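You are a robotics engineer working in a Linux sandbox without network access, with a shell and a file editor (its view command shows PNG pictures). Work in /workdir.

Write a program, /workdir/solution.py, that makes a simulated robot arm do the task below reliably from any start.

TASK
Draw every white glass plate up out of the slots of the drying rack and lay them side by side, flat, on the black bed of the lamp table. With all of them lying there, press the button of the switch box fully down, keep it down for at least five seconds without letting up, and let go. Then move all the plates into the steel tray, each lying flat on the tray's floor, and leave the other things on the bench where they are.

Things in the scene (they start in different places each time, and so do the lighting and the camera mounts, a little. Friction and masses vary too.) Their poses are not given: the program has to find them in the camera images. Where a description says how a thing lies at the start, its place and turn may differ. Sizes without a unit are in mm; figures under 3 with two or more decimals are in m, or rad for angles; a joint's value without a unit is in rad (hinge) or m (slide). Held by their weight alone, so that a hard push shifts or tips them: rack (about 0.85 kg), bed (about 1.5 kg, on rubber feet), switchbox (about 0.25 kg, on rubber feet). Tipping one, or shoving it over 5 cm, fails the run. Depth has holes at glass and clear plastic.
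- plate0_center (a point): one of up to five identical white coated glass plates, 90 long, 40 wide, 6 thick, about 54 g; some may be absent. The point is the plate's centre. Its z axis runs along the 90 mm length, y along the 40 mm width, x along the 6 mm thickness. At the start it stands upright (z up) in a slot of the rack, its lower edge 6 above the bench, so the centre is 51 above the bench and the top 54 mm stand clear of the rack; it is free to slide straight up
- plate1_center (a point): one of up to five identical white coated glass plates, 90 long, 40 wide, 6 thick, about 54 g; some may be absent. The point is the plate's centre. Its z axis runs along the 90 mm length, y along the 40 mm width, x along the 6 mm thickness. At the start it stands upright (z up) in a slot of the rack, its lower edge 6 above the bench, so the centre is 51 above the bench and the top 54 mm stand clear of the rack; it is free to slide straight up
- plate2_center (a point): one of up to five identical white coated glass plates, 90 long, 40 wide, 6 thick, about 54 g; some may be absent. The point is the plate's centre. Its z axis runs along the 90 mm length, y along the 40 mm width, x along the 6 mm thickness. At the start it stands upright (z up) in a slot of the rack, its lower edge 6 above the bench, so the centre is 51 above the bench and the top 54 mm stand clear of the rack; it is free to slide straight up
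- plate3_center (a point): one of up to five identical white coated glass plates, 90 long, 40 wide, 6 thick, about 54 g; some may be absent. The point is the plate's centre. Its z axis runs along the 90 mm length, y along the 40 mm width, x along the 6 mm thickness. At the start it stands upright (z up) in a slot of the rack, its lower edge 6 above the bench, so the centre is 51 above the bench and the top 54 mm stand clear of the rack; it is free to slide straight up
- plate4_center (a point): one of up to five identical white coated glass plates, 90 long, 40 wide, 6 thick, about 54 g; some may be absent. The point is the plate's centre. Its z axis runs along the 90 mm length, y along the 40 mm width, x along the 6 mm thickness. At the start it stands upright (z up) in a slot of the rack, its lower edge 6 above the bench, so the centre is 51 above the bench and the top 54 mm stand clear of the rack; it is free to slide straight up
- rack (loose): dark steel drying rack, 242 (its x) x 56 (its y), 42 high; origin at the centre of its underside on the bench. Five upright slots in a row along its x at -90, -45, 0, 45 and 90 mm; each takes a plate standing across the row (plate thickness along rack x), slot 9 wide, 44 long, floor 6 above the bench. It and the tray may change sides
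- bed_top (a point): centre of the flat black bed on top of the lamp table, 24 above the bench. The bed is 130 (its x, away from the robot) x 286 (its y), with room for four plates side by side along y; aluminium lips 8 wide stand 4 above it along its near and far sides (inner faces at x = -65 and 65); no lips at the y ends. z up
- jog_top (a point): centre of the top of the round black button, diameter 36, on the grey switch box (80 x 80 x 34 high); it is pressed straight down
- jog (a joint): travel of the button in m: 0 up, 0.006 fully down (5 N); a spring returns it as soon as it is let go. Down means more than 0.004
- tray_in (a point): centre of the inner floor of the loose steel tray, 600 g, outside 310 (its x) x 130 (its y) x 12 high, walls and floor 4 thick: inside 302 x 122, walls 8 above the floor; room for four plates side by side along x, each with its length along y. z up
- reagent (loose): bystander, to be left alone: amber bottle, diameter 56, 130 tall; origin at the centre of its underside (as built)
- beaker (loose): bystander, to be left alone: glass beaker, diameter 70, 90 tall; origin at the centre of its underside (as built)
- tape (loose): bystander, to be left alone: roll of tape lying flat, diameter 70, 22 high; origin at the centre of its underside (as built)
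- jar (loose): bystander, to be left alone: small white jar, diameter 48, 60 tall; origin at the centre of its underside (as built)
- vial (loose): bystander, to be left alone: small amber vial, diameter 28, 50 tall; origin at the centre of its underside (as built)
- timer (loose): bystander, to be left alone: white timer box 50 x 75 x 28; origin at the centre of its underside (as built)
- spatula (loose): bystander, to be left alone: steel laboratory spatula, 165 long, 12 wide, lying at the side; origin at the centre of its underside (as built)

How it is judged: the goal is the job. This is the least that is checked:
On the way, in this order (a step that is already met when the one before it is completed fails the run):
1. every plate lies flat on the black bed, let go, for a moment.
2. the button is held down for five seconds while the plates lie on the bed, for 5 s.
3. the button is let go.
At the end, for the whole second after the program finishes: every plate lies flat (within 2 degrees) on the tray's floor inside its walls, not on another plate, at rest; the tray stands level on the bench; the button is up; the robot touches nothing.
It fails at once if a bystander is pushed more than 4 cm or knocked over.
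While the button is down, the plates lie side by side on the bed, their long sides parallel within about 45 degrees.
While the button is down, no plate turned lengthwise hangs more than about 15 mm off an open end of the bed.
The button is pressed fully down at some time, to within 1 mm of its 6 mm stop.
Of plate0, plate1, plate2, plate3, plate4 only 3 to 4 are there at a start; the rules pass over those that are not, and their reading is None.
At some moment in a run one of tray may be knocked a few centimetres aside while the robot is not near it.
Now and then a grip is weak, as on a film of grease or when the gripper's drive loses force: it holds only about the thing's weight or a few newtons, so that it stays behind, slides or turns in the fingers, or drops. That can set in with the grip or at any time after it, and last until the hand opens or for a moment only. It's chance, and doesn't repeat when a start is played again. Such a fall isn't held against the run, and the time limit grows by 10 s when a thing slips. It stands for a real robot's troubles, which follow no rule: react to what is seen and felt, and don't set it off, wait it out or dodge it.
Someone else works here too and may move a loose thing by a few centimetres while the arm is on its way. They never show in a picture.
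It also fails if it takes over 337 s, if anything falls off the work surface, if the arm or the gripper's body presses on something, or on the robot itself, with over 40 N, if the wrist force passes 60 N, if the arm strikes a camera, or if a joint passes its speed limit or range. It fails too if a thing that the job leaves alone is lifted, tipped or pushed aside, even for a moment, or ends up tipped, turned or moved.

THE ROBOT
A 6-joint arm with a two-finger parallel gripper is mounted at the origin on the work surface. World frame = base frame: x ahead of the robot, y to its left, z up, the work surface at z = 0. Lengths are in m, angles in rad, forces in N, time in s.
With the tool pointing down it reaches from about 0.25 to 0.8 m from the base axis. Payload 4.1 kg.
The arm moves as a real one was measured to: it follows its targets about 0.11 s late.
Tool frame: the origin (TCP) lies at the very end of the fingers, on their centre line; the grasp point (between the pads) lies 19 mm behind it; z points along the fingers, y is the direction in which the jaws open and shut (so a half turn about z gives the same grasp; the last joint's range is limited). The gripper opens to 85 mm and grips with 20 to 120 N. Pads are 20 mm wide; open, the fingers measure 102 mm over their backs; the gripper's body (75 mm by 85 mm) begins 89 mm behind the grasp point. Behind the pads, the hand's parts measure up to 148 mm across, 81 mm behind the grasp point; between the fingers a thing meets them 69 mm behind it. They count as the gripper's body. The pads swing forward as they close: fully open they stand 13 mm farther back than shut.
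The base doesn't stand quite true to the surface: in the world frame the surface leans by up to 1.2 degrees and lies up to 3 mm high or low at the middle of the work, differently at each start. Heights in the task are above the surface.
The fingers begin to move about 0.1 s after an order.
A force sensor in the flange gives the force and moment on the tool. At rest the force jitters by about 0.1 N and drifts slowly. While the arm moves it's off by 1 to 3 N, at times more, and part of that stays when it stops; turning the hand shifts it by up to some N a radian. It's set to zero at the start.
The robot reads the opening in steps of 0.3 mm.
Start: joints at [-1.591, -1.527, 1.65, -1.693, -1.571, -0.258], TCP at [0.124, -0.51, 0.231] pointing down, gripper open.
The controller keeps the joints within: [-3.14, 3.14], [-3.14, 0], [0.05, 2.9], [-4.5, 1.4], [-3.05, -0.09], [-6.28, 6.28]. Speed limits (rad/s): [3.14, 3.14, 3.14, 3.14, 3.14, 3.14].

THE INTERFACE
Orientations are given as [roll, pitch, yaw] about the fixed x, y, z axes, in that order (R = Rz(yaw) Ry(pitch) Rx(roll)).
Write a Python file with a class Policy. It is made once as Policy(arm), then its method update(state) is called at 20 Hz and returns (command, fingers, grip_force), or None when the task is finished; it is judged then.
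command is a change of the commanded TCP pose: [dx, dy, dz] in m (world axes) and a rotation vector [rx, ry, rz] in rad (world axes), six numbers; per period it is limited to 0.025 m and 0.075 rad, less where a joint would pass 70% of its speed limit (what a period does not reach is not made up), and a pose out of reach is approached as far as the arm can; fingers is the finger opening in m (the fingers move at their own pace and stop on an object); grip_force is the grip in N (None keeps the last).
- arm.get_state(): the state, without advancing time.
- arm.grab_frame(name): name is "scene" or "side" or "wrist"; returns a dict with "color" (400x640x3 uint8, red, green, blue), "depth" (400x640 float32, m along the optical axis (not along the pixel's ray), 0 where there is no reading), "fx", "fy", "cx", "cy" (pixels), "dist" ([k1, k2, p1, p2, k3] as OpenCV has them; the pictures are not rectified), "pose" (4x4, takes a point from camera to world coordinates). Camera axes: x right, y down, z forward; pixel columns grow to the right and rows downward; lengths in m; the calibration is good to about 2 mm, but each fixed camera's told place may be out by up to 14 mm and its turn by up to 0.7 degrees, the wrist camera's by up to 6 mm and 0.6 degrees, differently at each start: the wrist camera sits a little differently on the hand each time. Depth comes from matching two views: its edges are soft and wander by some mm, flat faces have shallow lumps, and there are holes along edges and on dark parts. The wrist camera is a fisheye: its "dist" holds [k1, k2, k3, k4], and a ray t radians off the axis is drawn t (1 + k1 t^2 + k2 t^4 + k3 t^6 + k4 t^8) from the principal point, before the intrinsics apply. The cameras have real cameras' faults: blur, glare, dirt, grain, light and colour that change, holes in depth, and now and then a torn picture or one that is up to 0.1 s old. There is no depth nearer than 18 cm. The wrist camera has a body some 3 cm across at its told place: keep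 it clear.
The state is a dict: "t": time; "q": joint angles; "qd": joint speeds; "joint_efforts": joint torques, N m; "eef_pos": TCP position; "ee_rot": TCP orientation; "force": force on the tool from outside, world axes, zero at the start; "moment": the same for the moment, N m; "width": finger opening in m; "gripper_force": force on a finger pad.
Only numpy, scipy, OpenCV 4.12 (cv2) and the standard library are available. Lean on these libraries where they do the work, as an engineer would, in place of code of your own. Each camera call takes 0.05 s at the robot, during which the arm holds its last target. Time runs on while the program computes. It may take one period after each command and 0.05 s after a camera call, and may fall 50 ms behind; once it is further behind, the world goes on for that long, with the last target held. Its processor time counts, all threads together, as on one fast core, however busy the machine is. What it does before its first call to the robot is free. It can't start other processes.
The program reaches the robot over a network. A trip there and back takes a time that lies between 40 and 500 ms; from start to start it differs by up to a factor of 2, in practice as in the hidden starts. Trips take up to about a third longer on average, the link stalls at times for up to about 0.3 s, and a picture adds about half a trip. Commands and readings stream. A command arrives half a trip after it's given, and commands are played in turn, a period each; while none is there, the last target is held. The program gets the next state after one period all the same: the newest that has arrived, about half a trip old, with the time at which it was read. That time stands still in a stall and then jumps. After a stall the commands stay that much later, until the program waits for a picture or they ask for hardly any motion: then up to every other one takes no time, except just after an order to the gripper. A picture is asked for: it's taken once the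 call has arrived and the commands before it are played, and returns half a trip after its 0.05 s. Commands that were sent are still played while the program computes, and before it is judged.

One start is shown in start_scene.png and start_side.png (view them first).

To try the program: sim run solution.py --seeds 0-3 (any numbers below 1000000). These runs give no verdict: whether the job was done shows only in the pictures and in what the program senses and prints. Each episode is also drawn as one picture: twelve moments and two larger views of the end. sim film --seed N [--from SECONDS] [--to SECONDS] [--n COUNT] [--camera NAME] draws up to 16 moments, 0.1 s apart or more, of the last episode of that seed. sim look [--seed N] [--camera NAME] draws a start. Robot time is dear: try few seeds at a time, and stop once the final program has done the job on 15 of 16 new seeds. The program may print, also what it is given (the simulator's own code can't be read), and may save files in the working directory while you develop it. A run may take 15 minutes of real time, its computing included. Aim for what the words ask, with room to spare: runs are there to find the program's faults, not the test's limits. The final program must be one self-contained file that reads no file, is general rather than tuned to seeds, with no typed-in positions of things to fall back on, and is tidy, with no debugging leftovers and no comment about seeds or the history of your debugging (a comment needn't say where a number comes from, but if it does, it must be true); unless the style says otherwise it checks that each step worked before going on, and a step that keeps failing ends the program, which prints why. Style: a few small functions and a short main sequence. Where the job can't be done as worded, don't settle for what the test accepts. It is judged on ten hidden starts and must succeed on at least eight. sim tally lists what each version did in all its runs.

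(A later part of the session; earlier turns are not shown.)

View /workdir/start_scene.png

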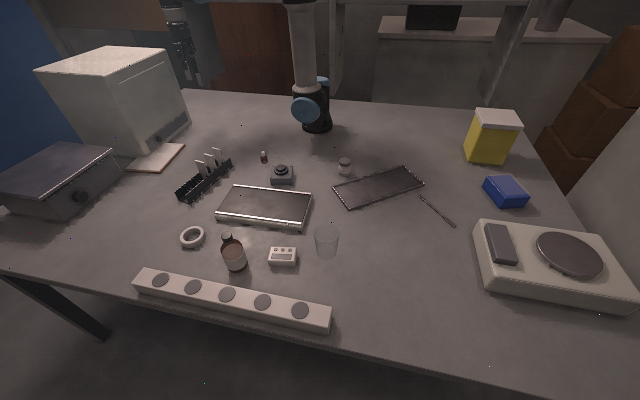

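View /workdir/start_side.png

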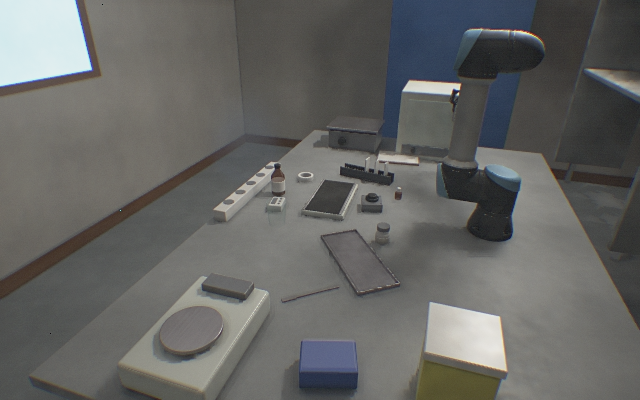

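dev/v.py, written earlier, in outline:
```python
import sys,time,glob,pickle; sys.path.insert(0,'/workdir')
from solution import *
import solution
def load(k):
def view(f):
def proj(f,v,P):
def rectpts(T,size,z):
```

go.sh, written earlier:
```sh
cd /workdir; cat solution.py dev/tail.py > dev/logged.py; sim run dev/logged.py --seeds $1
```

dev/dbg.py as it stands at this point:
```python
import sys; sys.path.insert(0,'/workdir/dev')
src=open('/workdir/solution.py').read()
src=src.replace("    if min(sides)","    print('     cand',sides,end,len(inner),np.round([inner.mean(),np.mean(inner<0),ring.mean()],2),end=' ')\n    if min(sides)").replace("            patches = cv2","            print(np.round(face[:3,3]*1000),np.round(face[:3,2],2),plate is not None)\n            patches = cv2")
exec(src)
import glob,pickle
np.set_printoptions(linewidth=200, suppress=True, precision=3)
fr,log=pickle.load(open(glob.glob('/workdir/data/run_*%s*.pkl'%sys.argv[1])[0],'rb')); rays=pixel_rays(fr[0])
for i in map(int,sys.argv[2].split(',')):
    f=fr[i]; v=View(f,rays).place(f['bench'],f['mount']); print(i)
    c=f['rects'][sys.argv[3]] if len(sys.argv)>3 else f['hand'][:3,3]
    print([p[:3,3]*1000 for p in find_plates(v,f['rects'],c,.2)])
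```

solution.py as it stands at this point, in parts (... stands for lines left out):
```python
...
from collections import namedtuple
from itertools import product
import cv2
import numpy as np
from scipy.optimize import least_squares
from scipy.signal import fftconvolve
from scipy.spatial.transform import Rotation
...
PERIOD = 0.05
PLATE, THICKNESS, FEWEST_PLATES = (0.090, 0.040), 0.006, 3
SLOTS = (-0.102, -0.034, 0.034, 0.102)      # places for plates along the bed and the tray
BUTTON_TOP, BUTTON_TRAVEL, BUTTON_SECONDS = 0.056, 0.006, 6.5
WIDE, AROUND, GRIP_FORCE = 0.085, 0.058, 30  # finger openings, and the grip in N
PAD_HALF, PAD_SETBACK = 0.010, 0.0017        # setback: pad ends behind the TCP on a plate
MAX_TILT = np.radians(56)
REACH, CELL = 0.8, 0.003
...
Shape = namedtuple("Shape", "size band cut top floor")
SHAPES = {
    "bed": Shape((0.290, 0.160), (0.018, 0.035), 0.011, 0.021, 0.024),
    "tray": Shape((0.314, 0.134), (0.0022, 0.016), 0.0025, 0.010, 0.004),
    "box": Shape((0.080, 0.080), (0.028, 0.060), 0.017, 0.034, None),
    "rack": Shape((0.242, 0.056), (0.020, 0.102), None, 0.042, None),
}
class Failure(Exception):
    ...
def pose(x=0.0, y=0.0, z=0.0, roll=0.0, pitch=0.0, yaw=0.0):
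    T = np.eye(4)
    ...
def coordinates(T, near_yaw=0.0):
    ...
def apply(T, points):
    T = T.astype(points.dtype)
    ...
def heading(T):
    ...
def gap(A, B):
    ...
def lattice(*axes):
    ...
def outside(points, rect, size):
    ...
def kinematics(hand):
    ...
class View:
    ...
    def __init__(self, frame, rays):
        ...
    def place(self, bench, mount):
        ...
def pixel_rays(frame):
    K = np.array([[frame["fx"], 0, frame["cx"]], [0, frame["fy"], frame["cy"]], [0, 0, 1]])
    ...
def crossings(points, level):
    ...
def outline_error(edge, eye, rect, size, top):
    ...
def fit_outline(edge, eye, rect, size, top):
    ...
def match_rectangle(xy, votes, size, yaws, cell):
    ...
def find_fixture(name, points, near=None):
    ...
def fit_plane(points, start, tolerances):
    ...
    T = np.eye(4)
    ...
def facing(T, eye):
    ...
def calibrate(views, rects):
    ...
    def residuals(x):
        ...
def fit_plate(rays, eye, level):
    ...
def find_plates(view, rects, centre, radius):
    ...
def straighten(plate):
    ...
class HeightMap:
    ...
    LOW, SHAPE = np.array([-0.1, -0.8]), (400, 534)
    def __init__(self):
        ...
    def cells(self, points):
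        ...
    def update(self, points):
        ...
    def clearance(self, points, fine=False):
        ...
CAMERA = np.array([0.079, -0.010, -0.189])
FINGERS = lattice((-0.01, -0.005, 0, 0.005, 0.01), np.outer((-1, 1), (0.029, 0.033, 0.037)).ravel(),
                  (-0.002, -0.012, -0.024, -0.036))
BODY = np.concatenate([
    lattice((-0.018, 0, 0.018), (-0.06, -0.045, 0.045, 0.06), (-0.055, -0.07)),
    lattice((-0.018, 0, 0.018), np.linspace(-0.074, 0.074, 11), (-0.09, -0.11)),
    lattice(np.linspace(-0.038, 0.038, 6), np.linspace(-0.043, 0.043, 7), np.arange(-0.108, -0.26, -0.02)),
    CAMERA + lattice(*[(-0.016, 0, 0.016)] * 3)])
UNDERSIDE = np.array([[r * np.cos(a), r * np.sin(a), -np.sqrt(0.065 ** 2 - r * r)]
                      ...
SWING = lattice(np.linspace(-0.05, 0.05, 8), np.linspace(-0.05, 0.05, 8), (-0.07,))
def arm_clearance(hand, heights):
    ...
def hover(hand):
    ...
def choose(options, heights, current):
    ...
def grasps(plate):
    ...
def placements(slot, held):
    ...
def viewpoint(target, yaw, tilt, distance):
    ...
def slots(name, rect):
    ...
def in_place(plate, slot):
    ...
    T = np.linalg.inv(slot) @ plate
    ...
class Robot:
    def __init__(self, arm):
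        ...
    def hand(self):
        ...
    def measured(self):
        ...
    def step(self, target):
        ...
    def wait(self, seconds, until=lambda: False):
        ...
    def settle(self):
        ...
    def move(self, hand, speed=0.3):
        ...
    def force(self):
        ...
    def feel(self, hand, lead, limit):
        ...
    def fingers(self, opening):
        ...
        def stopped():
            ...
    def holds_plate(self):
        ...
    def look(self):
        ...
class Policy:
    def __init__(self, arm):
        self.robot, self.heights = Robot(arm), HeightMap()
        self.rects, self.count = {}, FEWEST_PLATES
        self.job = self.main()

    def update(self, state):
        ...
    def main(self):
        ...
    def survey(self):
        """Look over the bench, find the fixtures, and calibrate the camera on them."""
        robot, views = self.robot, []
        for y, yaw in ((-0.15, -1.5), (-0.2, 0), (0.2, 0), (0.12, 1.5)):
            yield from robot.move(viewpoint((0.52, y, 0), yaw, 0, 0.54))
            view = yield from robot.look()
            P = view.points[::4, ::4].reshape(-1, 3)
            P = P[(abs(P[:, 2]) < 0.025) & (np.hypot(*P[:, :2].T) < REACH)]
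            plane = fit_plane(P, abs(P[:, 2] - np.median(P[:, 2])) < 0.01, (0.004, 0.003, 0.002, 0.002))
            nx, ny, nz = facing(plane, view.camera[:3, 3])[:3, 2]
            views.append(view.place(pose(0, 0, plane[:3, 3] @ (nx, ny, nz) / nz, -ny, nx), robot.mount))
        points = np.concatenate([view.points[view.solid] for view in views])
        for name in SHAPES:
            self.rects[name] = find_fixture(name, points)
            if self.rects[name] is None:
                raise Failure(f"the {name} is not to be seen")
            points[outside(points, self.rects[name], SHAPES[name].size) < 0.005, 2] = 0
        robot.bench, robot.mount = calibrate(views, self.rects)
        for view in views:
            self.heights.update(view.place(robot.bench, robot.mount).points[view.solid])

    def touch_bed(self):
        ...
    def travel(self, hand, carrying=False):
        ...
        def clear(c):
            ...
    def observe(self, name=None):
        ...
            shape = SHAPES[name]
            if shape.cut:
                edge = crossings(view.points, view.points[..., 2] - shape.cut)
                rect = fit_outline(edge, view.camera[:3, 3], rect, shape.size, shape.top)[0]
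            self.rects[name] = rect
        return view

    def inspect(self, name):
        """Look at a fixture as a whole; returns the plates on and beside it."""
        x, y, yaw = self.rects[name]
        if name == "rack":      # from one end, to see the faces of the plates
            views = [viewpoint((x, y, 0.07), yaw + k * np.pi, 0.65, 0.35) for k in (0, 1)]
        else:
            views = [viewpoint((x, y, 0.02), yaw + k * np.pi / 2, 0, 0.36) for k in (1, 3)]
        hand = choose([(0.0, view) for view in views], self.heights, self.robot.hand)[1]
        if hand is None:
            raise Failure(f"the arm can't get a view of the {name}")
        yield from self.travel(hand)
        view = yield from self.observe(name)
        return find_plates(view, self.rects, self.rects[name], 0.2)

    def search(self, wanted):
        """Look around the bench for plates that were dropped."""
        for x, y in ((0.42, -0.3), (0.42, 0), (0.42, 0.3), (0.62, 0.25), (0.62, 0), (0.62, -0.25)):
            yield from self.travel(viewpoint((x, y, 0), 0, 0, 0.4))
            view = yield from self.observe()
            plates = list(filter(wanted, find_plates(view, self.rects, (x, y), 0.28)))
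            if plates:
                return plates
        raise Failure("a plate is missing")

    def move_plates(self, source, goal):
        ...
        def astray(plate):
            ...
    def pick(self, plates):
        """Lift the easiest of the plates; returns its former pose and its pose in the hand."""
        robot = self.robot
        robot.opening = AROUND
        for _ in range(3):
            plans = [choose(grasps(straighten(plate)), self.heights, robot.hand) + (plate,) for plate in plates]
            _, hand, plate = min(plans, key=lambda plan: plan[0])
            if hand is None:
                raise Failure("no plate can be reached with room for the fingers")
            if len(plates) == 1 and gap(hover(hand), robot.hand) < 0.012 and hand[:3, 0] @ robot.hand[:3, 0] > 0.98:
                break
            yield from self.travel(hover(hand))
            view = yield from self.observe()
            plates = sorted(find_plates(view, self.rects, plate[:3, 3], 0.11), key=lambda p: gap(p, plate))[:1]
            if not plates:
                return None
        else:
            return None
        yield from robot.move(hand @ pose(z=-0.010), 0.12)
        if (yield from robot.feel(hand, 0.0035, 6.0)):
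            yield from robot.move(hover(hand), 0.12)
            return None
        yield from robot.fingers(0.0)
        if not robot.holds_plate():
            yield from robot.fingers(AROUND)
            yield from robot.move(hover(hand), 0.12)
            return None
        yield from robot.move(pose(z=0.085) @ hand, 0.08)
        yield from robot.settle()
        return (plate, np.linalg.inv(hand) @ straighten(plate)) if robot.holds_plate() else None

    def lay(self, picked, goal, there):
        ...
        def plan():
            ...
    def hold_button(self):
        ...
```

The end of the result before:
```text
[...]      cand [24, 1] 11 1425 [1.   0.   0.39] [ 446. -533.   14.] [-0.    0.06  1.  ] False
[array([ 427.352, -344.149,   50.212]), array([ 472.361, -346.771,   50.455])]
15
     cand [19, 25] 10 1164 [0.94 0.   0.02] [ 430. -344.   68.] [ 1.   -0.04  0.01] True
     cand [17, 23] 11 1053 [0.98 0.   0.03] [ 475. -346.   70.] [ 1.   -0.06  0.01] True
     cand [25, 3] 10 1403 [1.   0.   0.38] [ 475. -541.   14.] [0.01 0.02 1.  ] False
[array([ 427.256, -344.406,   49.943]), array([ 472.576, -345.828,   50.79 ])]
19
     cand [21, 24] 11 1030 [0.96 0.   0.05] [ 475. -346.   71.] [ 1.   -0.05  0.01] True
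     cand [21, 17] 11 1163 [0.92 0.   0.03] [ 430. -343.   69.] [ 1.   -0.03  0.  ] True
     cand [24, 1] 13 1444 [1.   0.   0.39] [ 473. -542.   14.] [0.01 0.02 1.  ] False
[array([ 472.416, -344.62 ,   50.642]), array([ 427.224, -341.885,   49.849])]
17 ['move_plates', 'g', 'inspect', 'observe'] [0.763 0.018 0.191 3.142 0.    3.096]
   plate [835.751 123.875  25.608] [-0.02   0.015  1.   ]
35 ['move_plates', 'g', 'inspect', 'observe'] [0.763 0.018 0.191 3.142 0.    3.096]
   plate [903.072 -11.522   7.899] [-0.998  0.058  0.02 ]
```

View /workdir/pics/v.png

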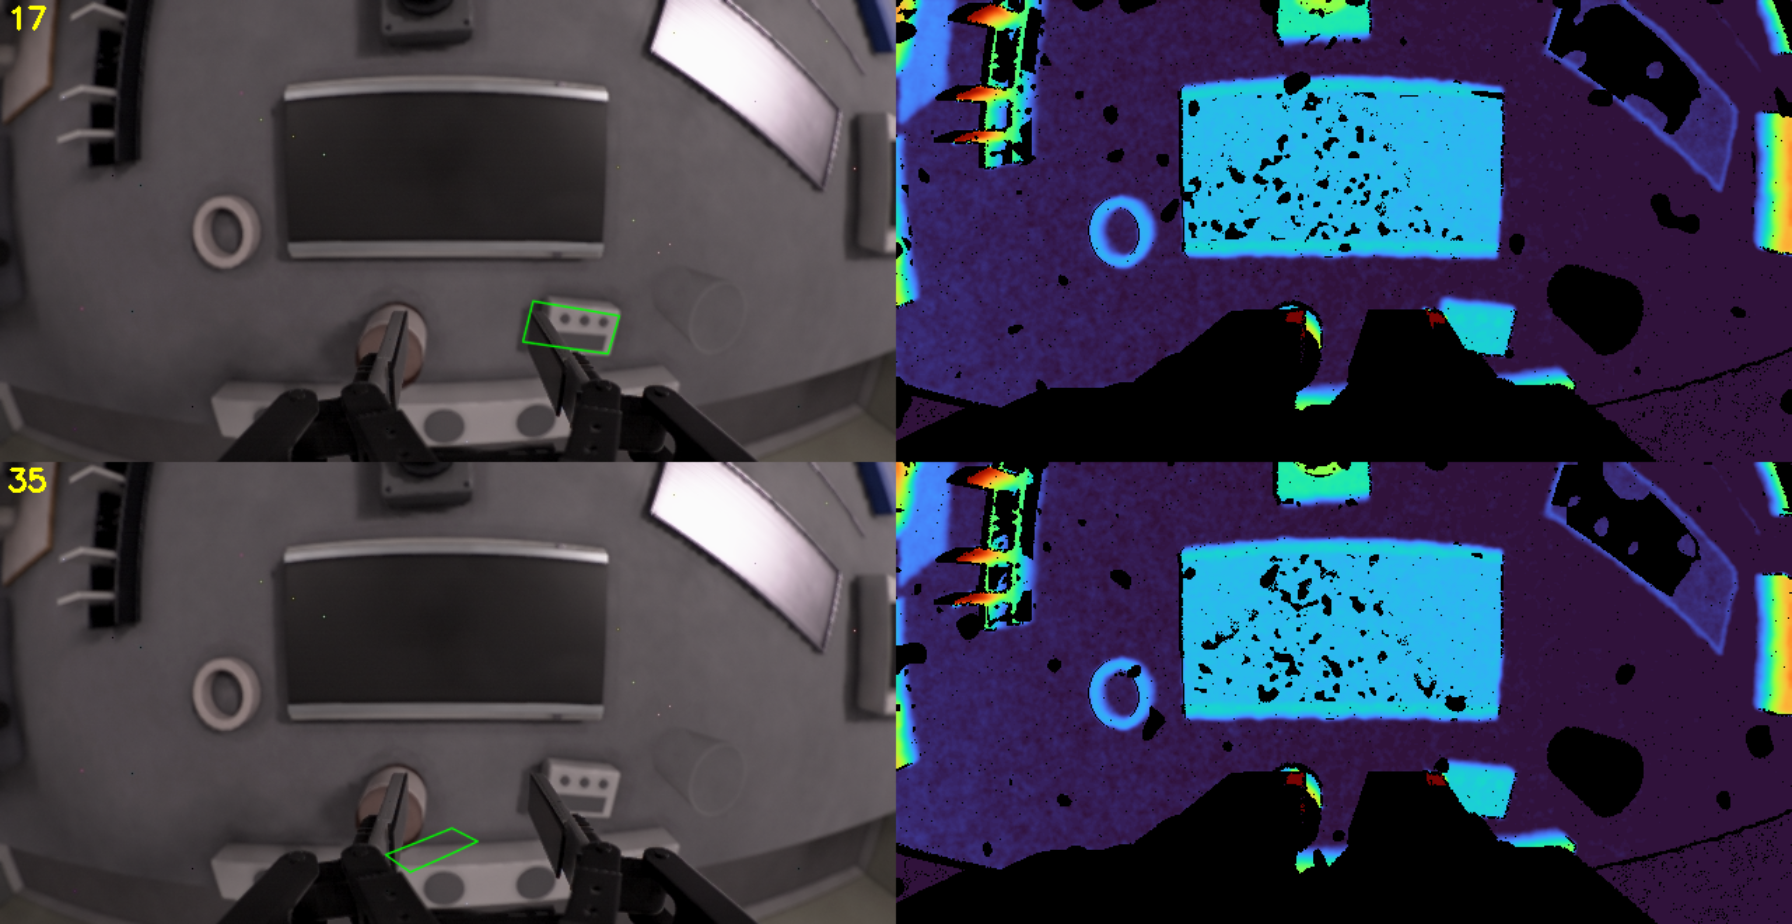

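```bash
cd /workdir; python3 - <<'E'
s=open('solution.py').read()
s=s.replace('''    def inspect(self, name):''','''    def plates(self, view, centre, radius):
        """The plates in view, without what only looks like one: bystanders, or shapes in the bench."""
        def real(plate):
            x, y, z = plate[:3, 3]
            stood_there = (abs(self.at_start[self.heights.cells(plate[:3, 3])] - z - THICKNESS / 2) < 0.004
                           and abs(plate[2, 2]) > 0.95 and z > 0.012
                           and outside(plate[:3, 3], self.rects["bed"], SHAPES["bed"].size) > 0)
            return not stood_there and z > abs(plate[2, :2]) @ PLATE / 2 - 0.005 and np.hypot(x, y) < REACH
        return list(filter(real, find_plates(view, self.rects, centre, radius)))

    def inspect(self, name):''')
s=s.replace("return find_plates(view, self.rects, self.rects[name], 0.2)","return self.plates(view, self.rects[name], 0.2)")
s=s.replace("find_plates(view, self.rects, (x, y), 0.28)","self.plates(view, (x, y), 0.28)")
s=s.replace("find_plates(view, self.rects, plate[:3, 3], 0.11)","self.plates(view, plate[:3, 3], 0.11)")
s=s.replace('''robot.mount).points[view.solid])
''','''robot.mount).points[view.solid])
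        self.at_start = self.heights.fine
''')
s=s.replace("self.rects, self.count = {}, FEWEST_PLATES","self.rects, self.at_start, self.count = {}, None, FEWEST_PLATES")
open('solution.py','w').write(s)
E
cat > dev/pl.py <<'E'
import sys; sys.path.insert(0,'/workdir/dev')
from v import *
fr,log=load(sys.argv[1])
for i,f in enumerate(fr[:int(sys.argv[2])]):
    f['bench'],f['mount']=fr[-1]['bench'],fr[-1]['mount']
    v=view(f); P=v.points[:230:2,170:470:2].reshape(-1,3).astype(float); P=P[(abs(P[:,2])<.006)&(np.hypot(*P[:,:2].T)<.85)&(outside(P,fr[-1]['rects']['tray'],(.33,.15))>0)]
    T=facing(fit_plane(P,abs(P[:,2])<.006,(.002,.002,.002)),v.camera[:3,3]); print(i,f['stack'][2],np.round(coordinates(f['hand']),2),np.round(T[:3,3]*1000,1),np.round(T[:2,2]*1000,1))
E
python3 dev/pl.py 6117 20; bash dev/go.sh 5,7
```

```text
0 g [ 0.5  -0.07  0.35  3.14  0.   -1.5 ] [ 477.4 -178.    -0. ] [-0.5  1.6]
1 g [ 0.44 -0.21  0.35  3.14  0.    0.  ] [ 504.2 -225.    -0.6] [ 1.  -1.4]
2 g [0.44 0.19 0.35 3.14 0.   0.  ] [513.4 197.2   0.3] [-1.7  1.8]
3 g [0.52 0.04 0.35 3.14 0.   1.5 ] [484.1 147.9  -0. ] [0.9 2. ]
4 inspect [ 0.61  0.    0.19  3.14  0.   -0.03] [691.6   3.1   0.2] [-0.3  0.7]
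5 inspect [ 0.49 -0.34  0.25  3.14  0.65  3.08] [ 541.3 -336.7   -1.4] [ 1.4 -4.4]
6 pick [ 0.46 -0.54  0.1   3.2  -0.   -3.06] [ 366.  -484.6   -1.2] [1.4 0.5]
7 inspect [0.76 0.02 0.19 3.14 0.   3.1 ] [662.6  13.9   0.6] [-0.5  3.3]
8 inspect [ 0.49 -0.34  0.25  3.14  0.65  3.08] [ 541.5 -334.6   -1.4] [ 1.9 -4.6]
9 pick [ 0.47 -0.35  0.13  3.11 -0.8   3.1 ] [ 163.7 -340.5   -0.3] [1.1 4.6]
10 inspect [0.76 0.02 0.19 3.14 0.   3.1 ] [663.4  14.    0.6] [-0.6  3.3]
11 inspect [ 0.46 -0.33  0.25  3.14  0.65  3.08] [ 519.8 -331.5   -1.5] [ 1.5 -4.9]
12 pick [ 0.47 -0.35  0.13  3.12 -0.79  3.1 ] [ 169.7 -340.    -0.3] [1.1 4.4]
13 inspect [0.76 0.02 0.19 3.14 0.   3.09] [665.1  11.8   0.6] [-0.6  3.2]
14 inspect [ 0.48 -0.34  0.25  3.14  0.65  3.08] [ 538.3 -334.4   -1.4] [ 2.  -4.5]
15 pick [ 0.51 -0.35  0.13  3.1  -0.71  3.11] [ 236.1 -338.6   -0.2] [1.2 4.3]
16 pick [ 0.47 -0.35  0.13  3.12 -0.78  3.12] [ 167.3 -345.8   -0.4] [1.  4.3]
17 inspect [0.76 0.02 0.19 3.14 0.   3.1 ] [663.8  14.1   0.6] [-0.6  3.2]
18 inspect [ 0.48 -0.33  0.25  3.14  0.65  3.08] [ 536.5 -331.5   -1.4] [ 1.5 -4.6]
19 pick [ 0.51 -0.35  0.13  3.09 -0.7   3.09] [ 240.8 -334.9   -0.2] [1.3 4.2]
seed 5: ran (89.98 s, 1.12 s of it while the program computed)
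  peaks (forces smoothed over 0.04 s; joint_speed as a share of its limit): {'wrist_N': 17.17, 'joint_speed': 0.51}; upsets: ['tray knocked at 22.9 s']
  printed:
      0.0-  9.5 f3 survey {'bed': [0.689, 0.008, 1.54], 'tray': [0.509, 0.398, 1.12], 'box': [0.529, -0.002, 1.61], 'rack': [0.519, -0.352, 3.08]}
      9.5- 12.5 f4 inspect ['bed'] 
      9.5- 16.4 f4 touch_bed [-1.8  5.5 -1.2]
     16.4- 21.1 f5 inspect ['rack'] (605 -349 49.0 nz0.037) (561 -349 48.5 nz0.004) (470 -346 49.1 nz0.012) (426 -342 49.2 nz0.013)
     21.1- 26.7 f6 pick ok
    in hand [1000.  -25.   -8.    1.   25. 1000.    0.    0.    8.   -0. 1000.   -1.]
    lay True [ 0.  -0.  -0.1]
     26.7- 36.8 f7 lay 
     36.8- 38.9 f8 inspect ['bed'] (687 114 27.3 nz1.000)
     38.9- 43.4 f9 inspect ['rack'] (605 -349 48.4 nz0.027) (561 -349 48.3 nz0.008) (471 -344 49.4 nz0.011)
     43.4- 49.0 f10 pick ok
    in hand [ 994.  -32. -109.    1.   32.  999.   -1.    1.  109.   -3.  994.   -3.]
    in hand [1000.    8.   -3.  -55.   -8. 1000.    3.  -70.    3.   -3. 1000.  -58.]
    lay True [ 0.  -0.   0.1]
     49.0- 58.5 f11 lay 
     58.5- 60.8 f12 inspect ['bed'] (685 43 27.6 nz1.000) (687 114 27.3 nz1.000)
     60.8- 65.4 f13 inspect ['rack'] (561 -350 48.9 nz0.004) (605 -349 48.8 nz0.035)
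     65.4- 72.2 f15 pick ok
    in hand [1000.  -18.   -5.    1.   18. 1000.    4.    0.    4.   -4. 1000.   -1.]
    in hand [1000.    3.    3.  -56.   -3. 1000.    5.  -68.   -3.   -5. 1000.  -58.]
    lay True [ 0.   0.  -0.5]
     72.2- 81.5 f16 lay 
     81.5- 83.8 f17 inspect ['bed'] (681 -23 27.6 nz1.000) (684 43 27.6 nz1.000) (686 114 27.4 nz1.000)
     83.8- 88.6 f18 inspect ['rack'] (606 -352 48.4 nz0.007)
    Stopped at 89 s: no plate can be reached with room for the fingers
    /workdir/data/run_6876845042.pkl real 217
seed 7: stopped at 186.83 s: the program stopped with an error, or used up its computing time (186.83 s, 2.04 s of it while the program computed)
  peaks (forces smoothed over 0.04 s; joint_speed as a share of its limit): {'wrist_N': 20.89, 'joint_speed': 0.57}; upsets: ['tray knocked at 13.7 s']
  printed:
    Traceback (most recent call last):
      File "/workdir/dev/logged.py", line 792, in update
        fn='/workdir/data/run_%d.pkl'%(time.time_ns()//1000%10**10); print(fn,'real',round(time.time()-s.t0)); pickle.dump((s.fr,np.array(s.log)),open(fn,'wb'))
                                                                                                               ~~~~~~~~~~~^^^^^^^^^^^^^^^^^^^^^^^^^^^^^^^^^^^^^^
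    OSError: [Errno 27] File too large
      0.0-  9.4 f3 survey {'bed': [0.638, -0.001, 1.61], 'tray': [0.483, 0.284, 0.28], 'box': [0.448, -0.101, 1.96], 'rack': [0.408, -0.401, 0.14]}
      9.4- 12.4 f4 inspect ['bed'] 
      9.4- 16.8 f4 touch_bed [2. 1. 1.]
     16.8- 19.1 f5 inspect ['rack'] (411 -398 49.8 nz-0.004) (456 -394 50.3 nz0.004) (501 -391 50.5 nz0.000)
     19.1- 24.7 f6 pick ok
    in hand [1000.  -13.   -3.    1.   13. 1000.    6.   -0.    2.   -6. 1000.   -0.]
    lay True [ 0.   0.  -0.5]
     24.7- 32.4 f7 lay 
     32.4- 34.8 f8 inspect ['bed'] (636 68 27.4 nz1.000)
     34.8- 40.3 f9 pick ok
    in hand [1000.   -6.    0.    1.    6. 1000.    1.   -0.   -0.   -1. 1000.   -1.]
    lay True [0.  0.  1.1]
     40.3- 45.7 f10 lay 
     45.7- 47.1 f11 inspect ['bed'] (645 -106 27.6 nz1.000)
     47.1- 49.2 f12 inspect ['rack'] (412 -399 49.6 nz0.005) (456 -396 50.7 nz-0.000)
     49.2- 54.7 f13 pick ok
    lay True [ 0.   0.  -0.1]
     54.7- 62.1 f14 lay 
     62.1- 64.5 f15 inspect ['bed'] (634 73 33.7 nz1.000) (645 -106 27.6 nz1.000)
     64.5- 70.1 f16 pick ok
    in hand [1000.  -17.   -0.    0.   17. 1000.    0.   -0.    0.   -0. 1000.   -0.]
    in hand [1000.    9.   -0.  -25.   -9. 1000.   -2.   68.    0.    2. 1000.  -79.]
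    lay True [0. 0. 5.]
     70.1- 83.1 f17 lay 
     83.1- 84.5 f18 inspect ['bed'] (646 -106 33.7 nz1.000) (636 71 27.5 nz1.000)
     84.5- 90.0 f19 pick ok
    in hand [-1000.    -7.     0.   -25.     7. -1000.    -1.    68.     0.    -1.  1000.   -79.]
    in hand [1000.   -9.   -1.    0.    9. 1000.    2.   -0.    1.   -2. 1000.   -0.]
    lay True [0.  0.  1.1]
     90.0- 94.8 f20 lay 
     94.8- 96.0 f21 inspect ['bed'] (642 -38 27.7 nz1.000) (636 71 27.4 nz1.000) (645 -106 27.7 nz1.000)
     96.0-101.4 f22 pick ok
    in hand [-1000.     7.     1.    -0.    -7. -1000.     1.     0.     1.     1.  1000.    -0.]
    in hand [1000.    1.   -3.   25.   -1. 1000.    3.  -68.    3.   -3. 1000.  -79.]
    lay True [0.  0.  1.1]
    101.4-106.1 f23 lay 
    106.1-107.4 f24 inspect ['bed'] (640 29 27.4 nz1.000) (642 -38 27.7 nz1.000) (645 -106 27.7 nz1.000)
    107.4-109.6 f25 inspect ['rack'] 
    push 0.05199999999999999 0.05212832120795885 2.6046744117206124
    push 0.05159999999999999 0.05184651414468962 2.607105554199882
    push 0.051199999999999996 0.051462821487355606 2.4555021286997682
    push 0.05079999999999999 0.051074007660453155 2.680402649598621
    push 0.05039999999999999 0.05065931751314628 3.0472635257202936
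    push 0.049999999999999996 0.05029052997430205 3.244619146009139
    push 0.0496 0.04989189054062417 3.436186395489666
    push 0.0492 0.04950367104494633 3.8132148573875564
    push 0.0488 0.04920621994176895 6.384939628150737
    push 0.048400000000000006 0.049032894622877 16.15919080137834
    109.6-126.6 f26 hold_button 
    126.6-127.9 f27 inspect ['bed'] (643 -38 27.7 nz1.000) (640 29 27.5 nz1.000) (645 -106 27.7 nz1.000)
    127.9-133.5 f28 pick ok
    in hand [1000.   -8.    0.    0.    8. 1000.    1.   -0.   -0.   -1. 1000.   -0.]
    lay True [0.  0.  0.4]
    133.5-140.4 f29 lay 
    140.4-141.7 f30 inspect ['tray'] (339 276 7.5 nz1.000)
    141.7-144.2 f31 inspect ['bed'] (643 -38 27.7 nz1.000) (640 29 27.5 nz1.000)
    144.2-149.7 f32 pick FAILED
    149.7-152.2 f33 inspect ['tray'] (338 276 7.5 nz1.000)
    152.2-154.7 f34 inspect ['bed'] (642 -39 27.8 nz1.000) (640 29 27.4 nz1.000)
    154.7-160.4 f35 pick ok
    in hand [1000.   -8.    1.    1.    8. 1000.   -0.   -0.   -1.    0. 1000.   -0.]
    in hand [-1000.    -3.     6.   -24.     3. -1000.     3.    67.     6.     3.  1000.   -80.]
    lay True [-0.   0.   0.6]
    160.4-167.1 f36 lay 
    167.1-168.5 f37 inspect ['tray'] (404 292 7.6 nz1.000) (338 276 7.5 nz1.000)
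    168.5-171.0 f38 inspect ['bed'] (642 -39 27.6 nz1.000)
    171.0-176.4 f39 pick ok
    in hand [1000.   -8.   -1.    1.    8. 1000.    3.   -0.    1.   -3. 1000.   -0.]
    in hand [1000.    2.    2.  -24.   -2. 1000.    4.   68.   -2.   -4. 1000.  -80.]
    lay True [0.  0.  0.9]
    176.4-182.8 f40 lay 
    182.8-184.1 f41 inspect ['tray'] (469 307 8.1 nz1.000) (404 292 7.7 nz1.000) (338 275 7.4 nz1.000)
    184.1-186.8 f42 inspect ['bed'] 
    Done: 3 plates lie in the tray.
    /workdir/data/run_7151672750.pkl real 492
seed 5 drawn, picture: /workdir/pics/film_10_5.png
seed 7 drawn, picture: /workdir/pics/film_10_7.png
2 run
```

```bash
cd /workdir; cat >> dev/v.py <<'E'
def heights(fr,n):
    H=HeightMap()
    for i,f in enumerate(fr[:n+1]):
        if i<4: f=dict(f,bench=fr[4]['bench'],mount=fr[4]['mount'])
        v=view(f); H.update(v.points[v.solid&(np.linalg.norm(v.points-f['hand'][:3,3],axis=2)>.075)])
    return H
def showh(H):
    o=[cv2.applyColorMap(np.clip(m/.15*255,0,255).astype('u1'),cv2.COLORMAP_TURBO)[70:360] for m in (H.fine,H.coarse)]
    cv2.imwrite('/workdir/pics/v2.png',cv2.resize(np.vstack(o),None,fx=2.5,fy=2.5,interpolation=0))
E
python3 - <<'E'
import sys; sys.path.insert(0,'/workdir/dev')
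from v import *
fr,log=load('5042'); H=heights(fr,18); showh(H); f=fr[18]
p=straighten(find_plates(view(f),f['rects'],f['rects']['rack'],.15)[0])
for c,h in grasps(p):
    k=kinematics(h);k2=kinematics(hover(h)); print(round(c,2),coordinates(h),k and round(k[0][2],2),k2 and round(k2[0][2],2),np.round([arm_clearance(h,H),arm_clearance(hover(h),H),H.clearance(apply(h,FINGERS),True)],3))
m=(log[:,0]>24)&(log[:,0]<36.5)
for r in log[m][::6]: print(round(r[0],2),np.round([r[3]*1e3,r[11]*1e3],2),r[4:7].round(1),round(r[7]*1000,1),round(r[8]))
E
python3 dev/v.py 5042 6,7,8,11
```

View /workdir/pics/v.png

View /workdir/pics/v2.png

```bash
cd /workdir; sim film --seed 7 --from 52 --to 63 --n 12 --camera wrist
```

```text
1.7 [ 0.604 -0.352  0.055  3.142 -0.785 -0.062] 2.08 2.17 [ 0.037  0.068 -0.025]
0.9 [ 0.604 -0.352  0.055  3.142  0.785  3.08 ] 2.08 2.12 [ 0.027  0.096 -0.025]
2.36 [ 0.604 -0.352  0.066  3.142 -0.785 -0.062] 2.07 2.16 [ 0.048  0.079 -0.014]
1.56 [ 0.604 -0.352  0.066  3.142  0.785  3.08 ] 2.07 2.11 [ 0.038  0.107 -0.014]
1.95 [ 0.605 -0.352  0.055  3.142 -0.873 -0.062] 2.12 2.23 [ 0.015  0.064 -0.026]
1.15 [ 0.605 -0.352  0.055  3.142  0.873  3.08 ] 2.12 2.19 [ 0.01   0.075 -0.026]
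2.61 [ 0.605 -0.352  0.066  3.142 -0.873 -0.062] 2.11 2.23 [ 0.026  0.075 -0.015]
1.81 [ 0.605 -0.352  0.066  3.142  0.873  3.08 ] 2.11 2.18 [ 0.021  0.086 -0.015]
1.95 [ 0.603 -0.352  0.056  3.142 -0.698 -0.062] 2.03 2.1 [ 0.042  0.082 -0.025]
1.15 [ 0.603 -0.352  0.056  3.142  0.698  3.08 ] 2.03 2.04 [ 0.032  0.097 -0.025]
2.61 [ 0.603 -0.352  0.067  3.142 -0.698 -0.062] 2.02 2.09 [ 0.053  0.093 -0.014]
1.81 [ 0.603 -0.352  0.067  3.142  0.698  3.08 ] 2.02 2.03 [ 0.043  0.108 -0.014]
1.7 [ 0.608 -0.352  0.055  3.142 -0.785  3.08 ] None None [-1.    -1.    -0.025]
0.9 [ 0.608 -0.352  0.055  3.142  0.785 -0.062] None None [-1.    -1.    -0.025]
2.36 [ 0.608 -0.352  0.066  3.142 -0.785  3.08 ] None None [-1.    -1.    -0.014]
1.56 [ 0.608 -0.352  0.066  3.142  0.785 -0.062] None None [-1.    -1.    -0.014]
1.95 [ 0.607 -0.352  0.055  3.142 -0.873  3.08 ] None None [-1.    -1.    -0.026]
1.15 [ 0.607 -0.352  0.055  3.142  0.873 -0.062] None None [-1.    -1.    -0.026]
2.61 [ 0.607 -0.352  0.066  3.142 -0.873  3.08 ] None None [-1.    -1.    -0.015]
1.81 [ 0.607 -0.352  0.066  3.142  0.873 -0.062] None None [-1.    -1.    -0.015]
1.95 [ 0.608 -0.352  0.056  3.142 -0.698  3.08 ] None None [-1.    -1.    -0.025]
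1.15 [ 0.608 -0.352  0.056  3.142  0.698 -0.062] None None [-1.    -1.    -0.025]
2.61 [ 0.608 -0.352  0.067  3.142 -0.698  3.08 ] None None [-1.    -1.    -0.014]
1.81 [ 0.608 -0.352  0.067  3.142  0.698 -0.062] None None [-1.    -1.    -0.014]
24.02 [63.21 60.94] [-1.7 -3.1  0.4] 58.1 0
24.32 [60.78 58.51] [-1.6 -2.5  0.2] 58.1 0
24.62 [58.51 58.27] [-1.6 -2.8 -0.4] 58.1 0
24.92 [58.27 58.27] [-1.2 -2.6 -0.4] 55.5 0
25.22 [58.54 58.74] [-0.8 -2.3  2.7] 36.8 32
25.52 [59.63 77.1 ] [-1.2 -2.6 -1.2] 36.8 32
25.82 [ 79.15 109.03] [-0.8 -2.6 -0.5] 36.8 32
26.12 [111.02 136.44] [-1.1 -2.8 -0.6] 36.8 32
26.42 [136.69 143.26] [-0.3 -2.6 -1.3] 36.8 32
26.72 [143.18 145.3 ] [-1.2 -2.5 -0.6] 36.8 32
27.02 [148.81 195.17] [-0.4 -2.5 -2.5] 36.8 32
27.32 [196.01 202.7 ] [-0.7 -1.8  0.3] 36.8 32
27.62 [202.51 202.85] [-1.4 -3.2 -0.4] 36.8 32
27.92 [202.59 203.1 ] [-0.8 -1.8 -0.4] 36.8 32
28.22 [202.65 203.45] [ 0.2 -2.1  0.6] 36.8 32
28.52 [202.86 203.88] [-0.6 -1.9  0.1] 36.8 32
28.82 [203.38 204.36] [-0.5 -2.8  1.1] 36.8 32
29.12 [204.06 204.89] [ 1.  -2.4 -1.3] 36.8 32
29.42 [204.73 205.44] [ 1.4 -4.6 -0.7] 36.8 32
29.72 [205.32 206.01] [ 0.4 -5.5 -0.5] 36.8 32
30.02 [205.83 206.57] [ 0.6 -5.4 -0.1] 36.8 32
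30.32 [206.37 207.11] [ 0.1 -6.5 -0.4] 36.8 32
30.62 [206.93 207.61] [-0.9 -6.1 -1. ] 36.8 32
30.92 [207.44 208.05] [-3.  -5.7 -1.9] 36.8 32
31.22 [207.82 208.43] [-2.9 -6.4 -2.1] 36.8 32
31.52 [208.15 208.72] [-3.8 -5.4 -1.5] 36.8 32
31.82 [208.47 208.9 ] [-3.4 -3.4 -2.3] 36.8 32
32.12 [208.7  208.97] [-4.4 -3.3 -3.6] 36.8 32
32.42 [206.67 148.97] [-4.6 -3.3 -1.5] 36.8 32
32.72 [142.88  88.98] [-3.9 -2.8 -4.3] 36.8 32
33.02 [90.01 88.98] [-3.7 -2.6 -3.3] 36.8 32
33.57 [88.88 81.07] [-3.2 -3.  -3.2] 36.8 32
33.87 [79.23 53.35] [-4.6 -3.1 -2.6] 36.8 32
34.16 [52.35 33.08] [-3.9 -2.6 -2.7] 36.8 32
34.46 [33.36 32.52] [-3.6 -3.2 -3.6] 36.8 32
34.76 [32.39 31.88] [-4.2 -2.8 -3. ] 36.8 32
35.07 [31.64 30.04] [-4.7 -2.6 -2.9] 36.8 32
35.36 [29.88 28.28] [-4.2 -3.  -3.3] 36.8 32
35.67 [28.03 26.44] [-4.2 -3.  -2.5] 36.8 32
35.97 [27.18 27.4 ] [-11.   -2.6   7.6] 36.8 36
36.27 [27.41 28.29] [-3.7 -1.9 -2.4] 57.8 0
6 ['move_plates', 'g', 'pick', 'observe'] [ 0.385 -0.34   0.13   3.142  0.785  3.081]
   plate [ 426.267 -342.535   48.764] [-0.999  0.053  0.003]
7 ['move_plates', 'g', 'lay', 'observe'] [ 0.619  0.116  0.09   3.142 -0.698 -0.044]
   plate [635.65  114.573  88.087] [ 0.008 -0.001  1.   ]
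   plate [920.617 173.016  43.402] [-0.029 -0.028  0.999]
8 ['move_plates', 'g', 'inspect', 'observe'] [ 0.603  0.007  0.191  3.142  0.    -0.042]
   plate [686.782 113.961  27.316] [0.006 0.01  1.   ]
11 ['move_plates', 'g', 'lay', 'observe'] [ 0.622  0.047  0.086  3.142 -0.785 -0.046]
   plate [686.714 114.434  26.659] [ 0.002 -0.002  1.   ]
   plate [627.759  46.297  81.353] [ 0.109 -0.004  0.994]
```

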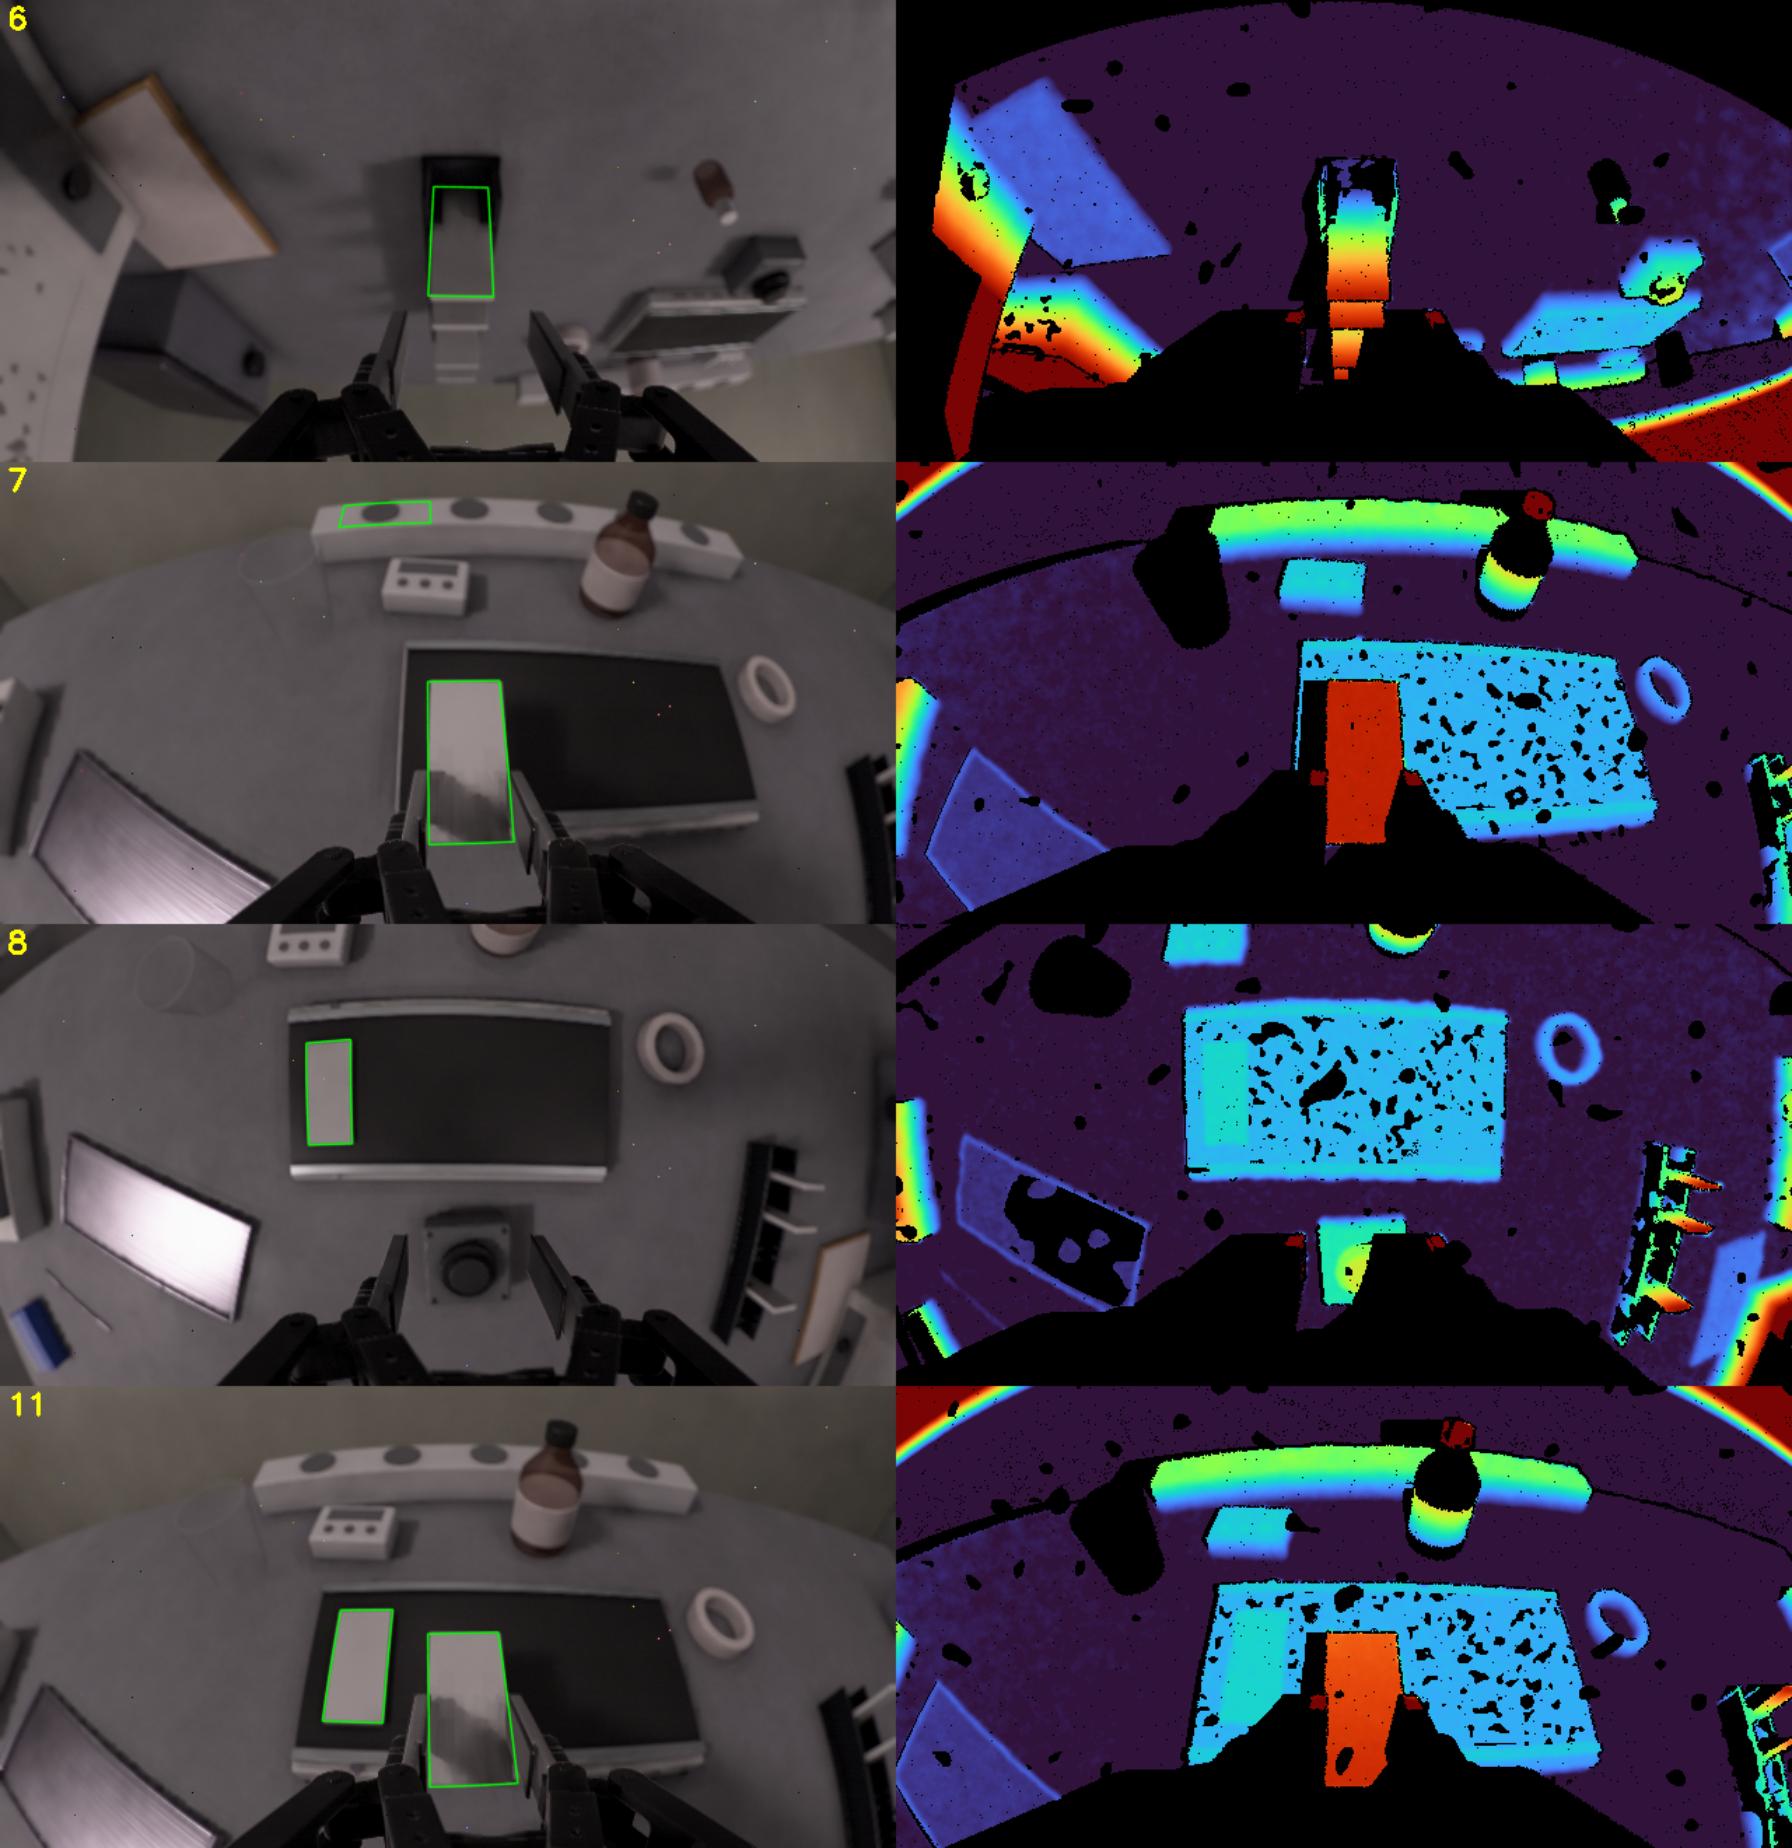

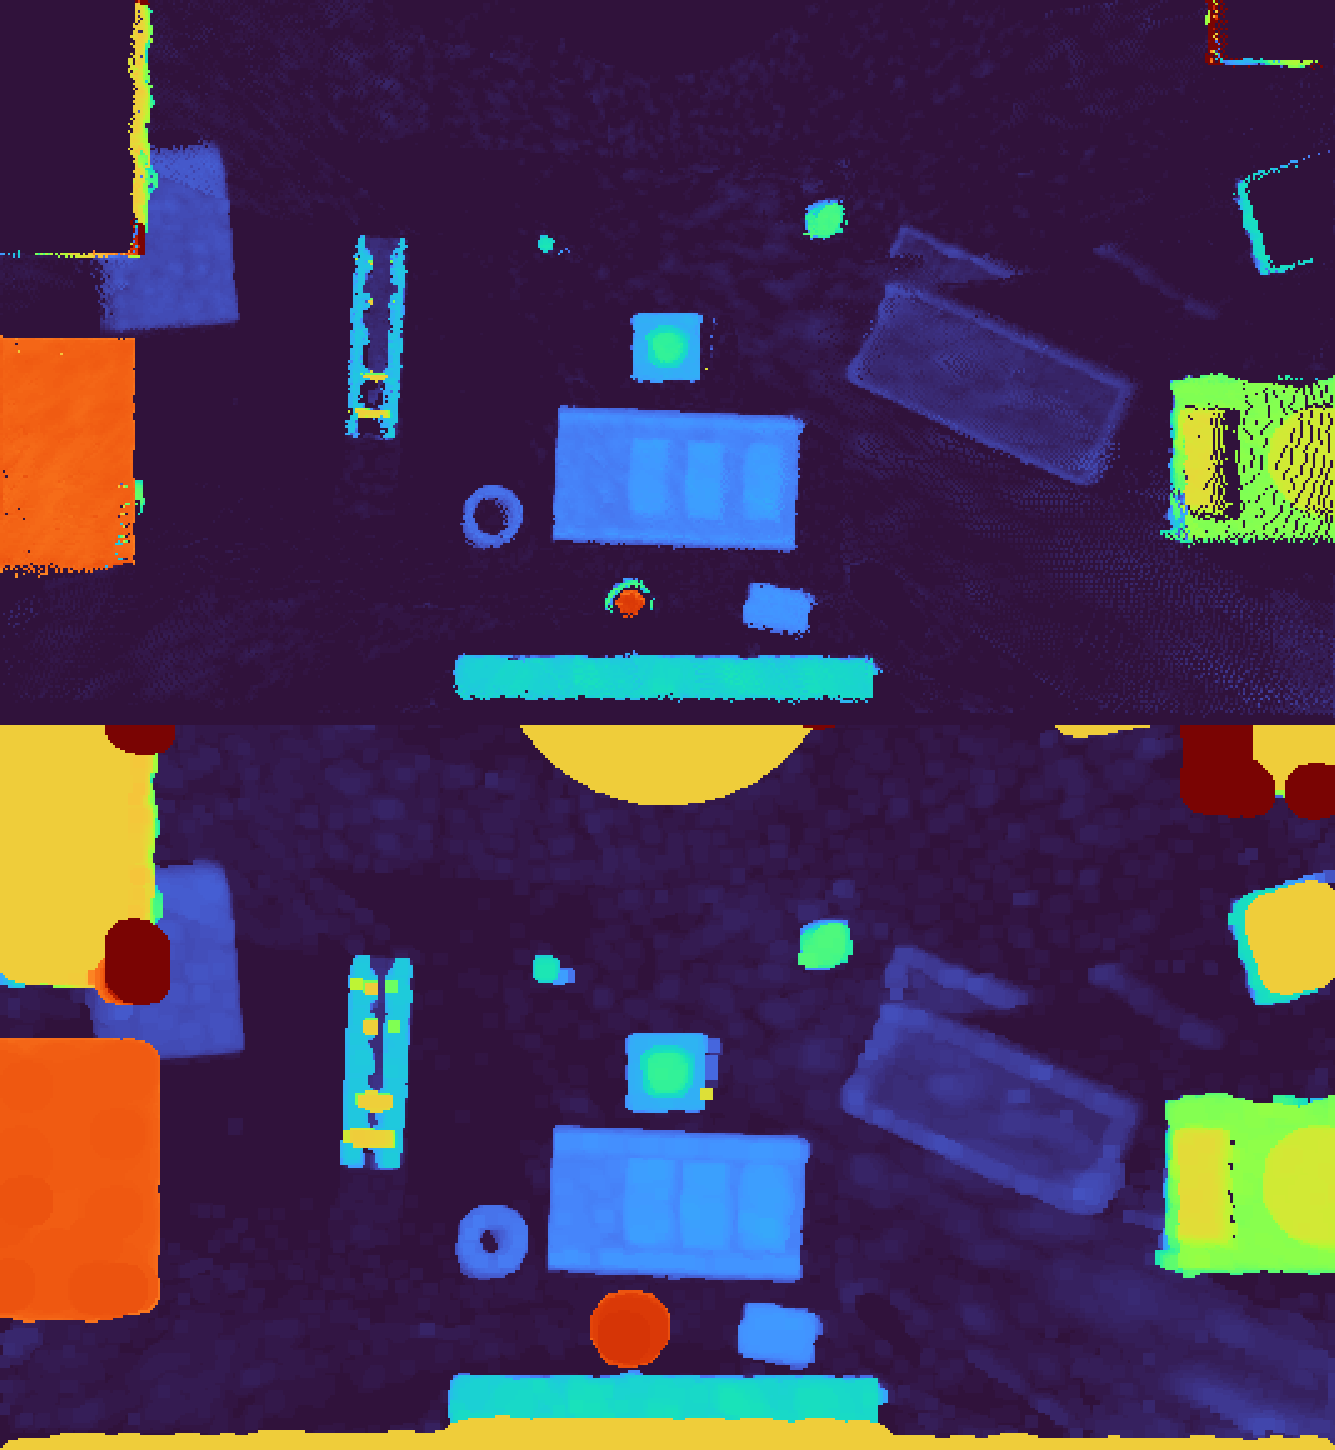

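```text
picture: /workdir/pics/part_0_7.png
```

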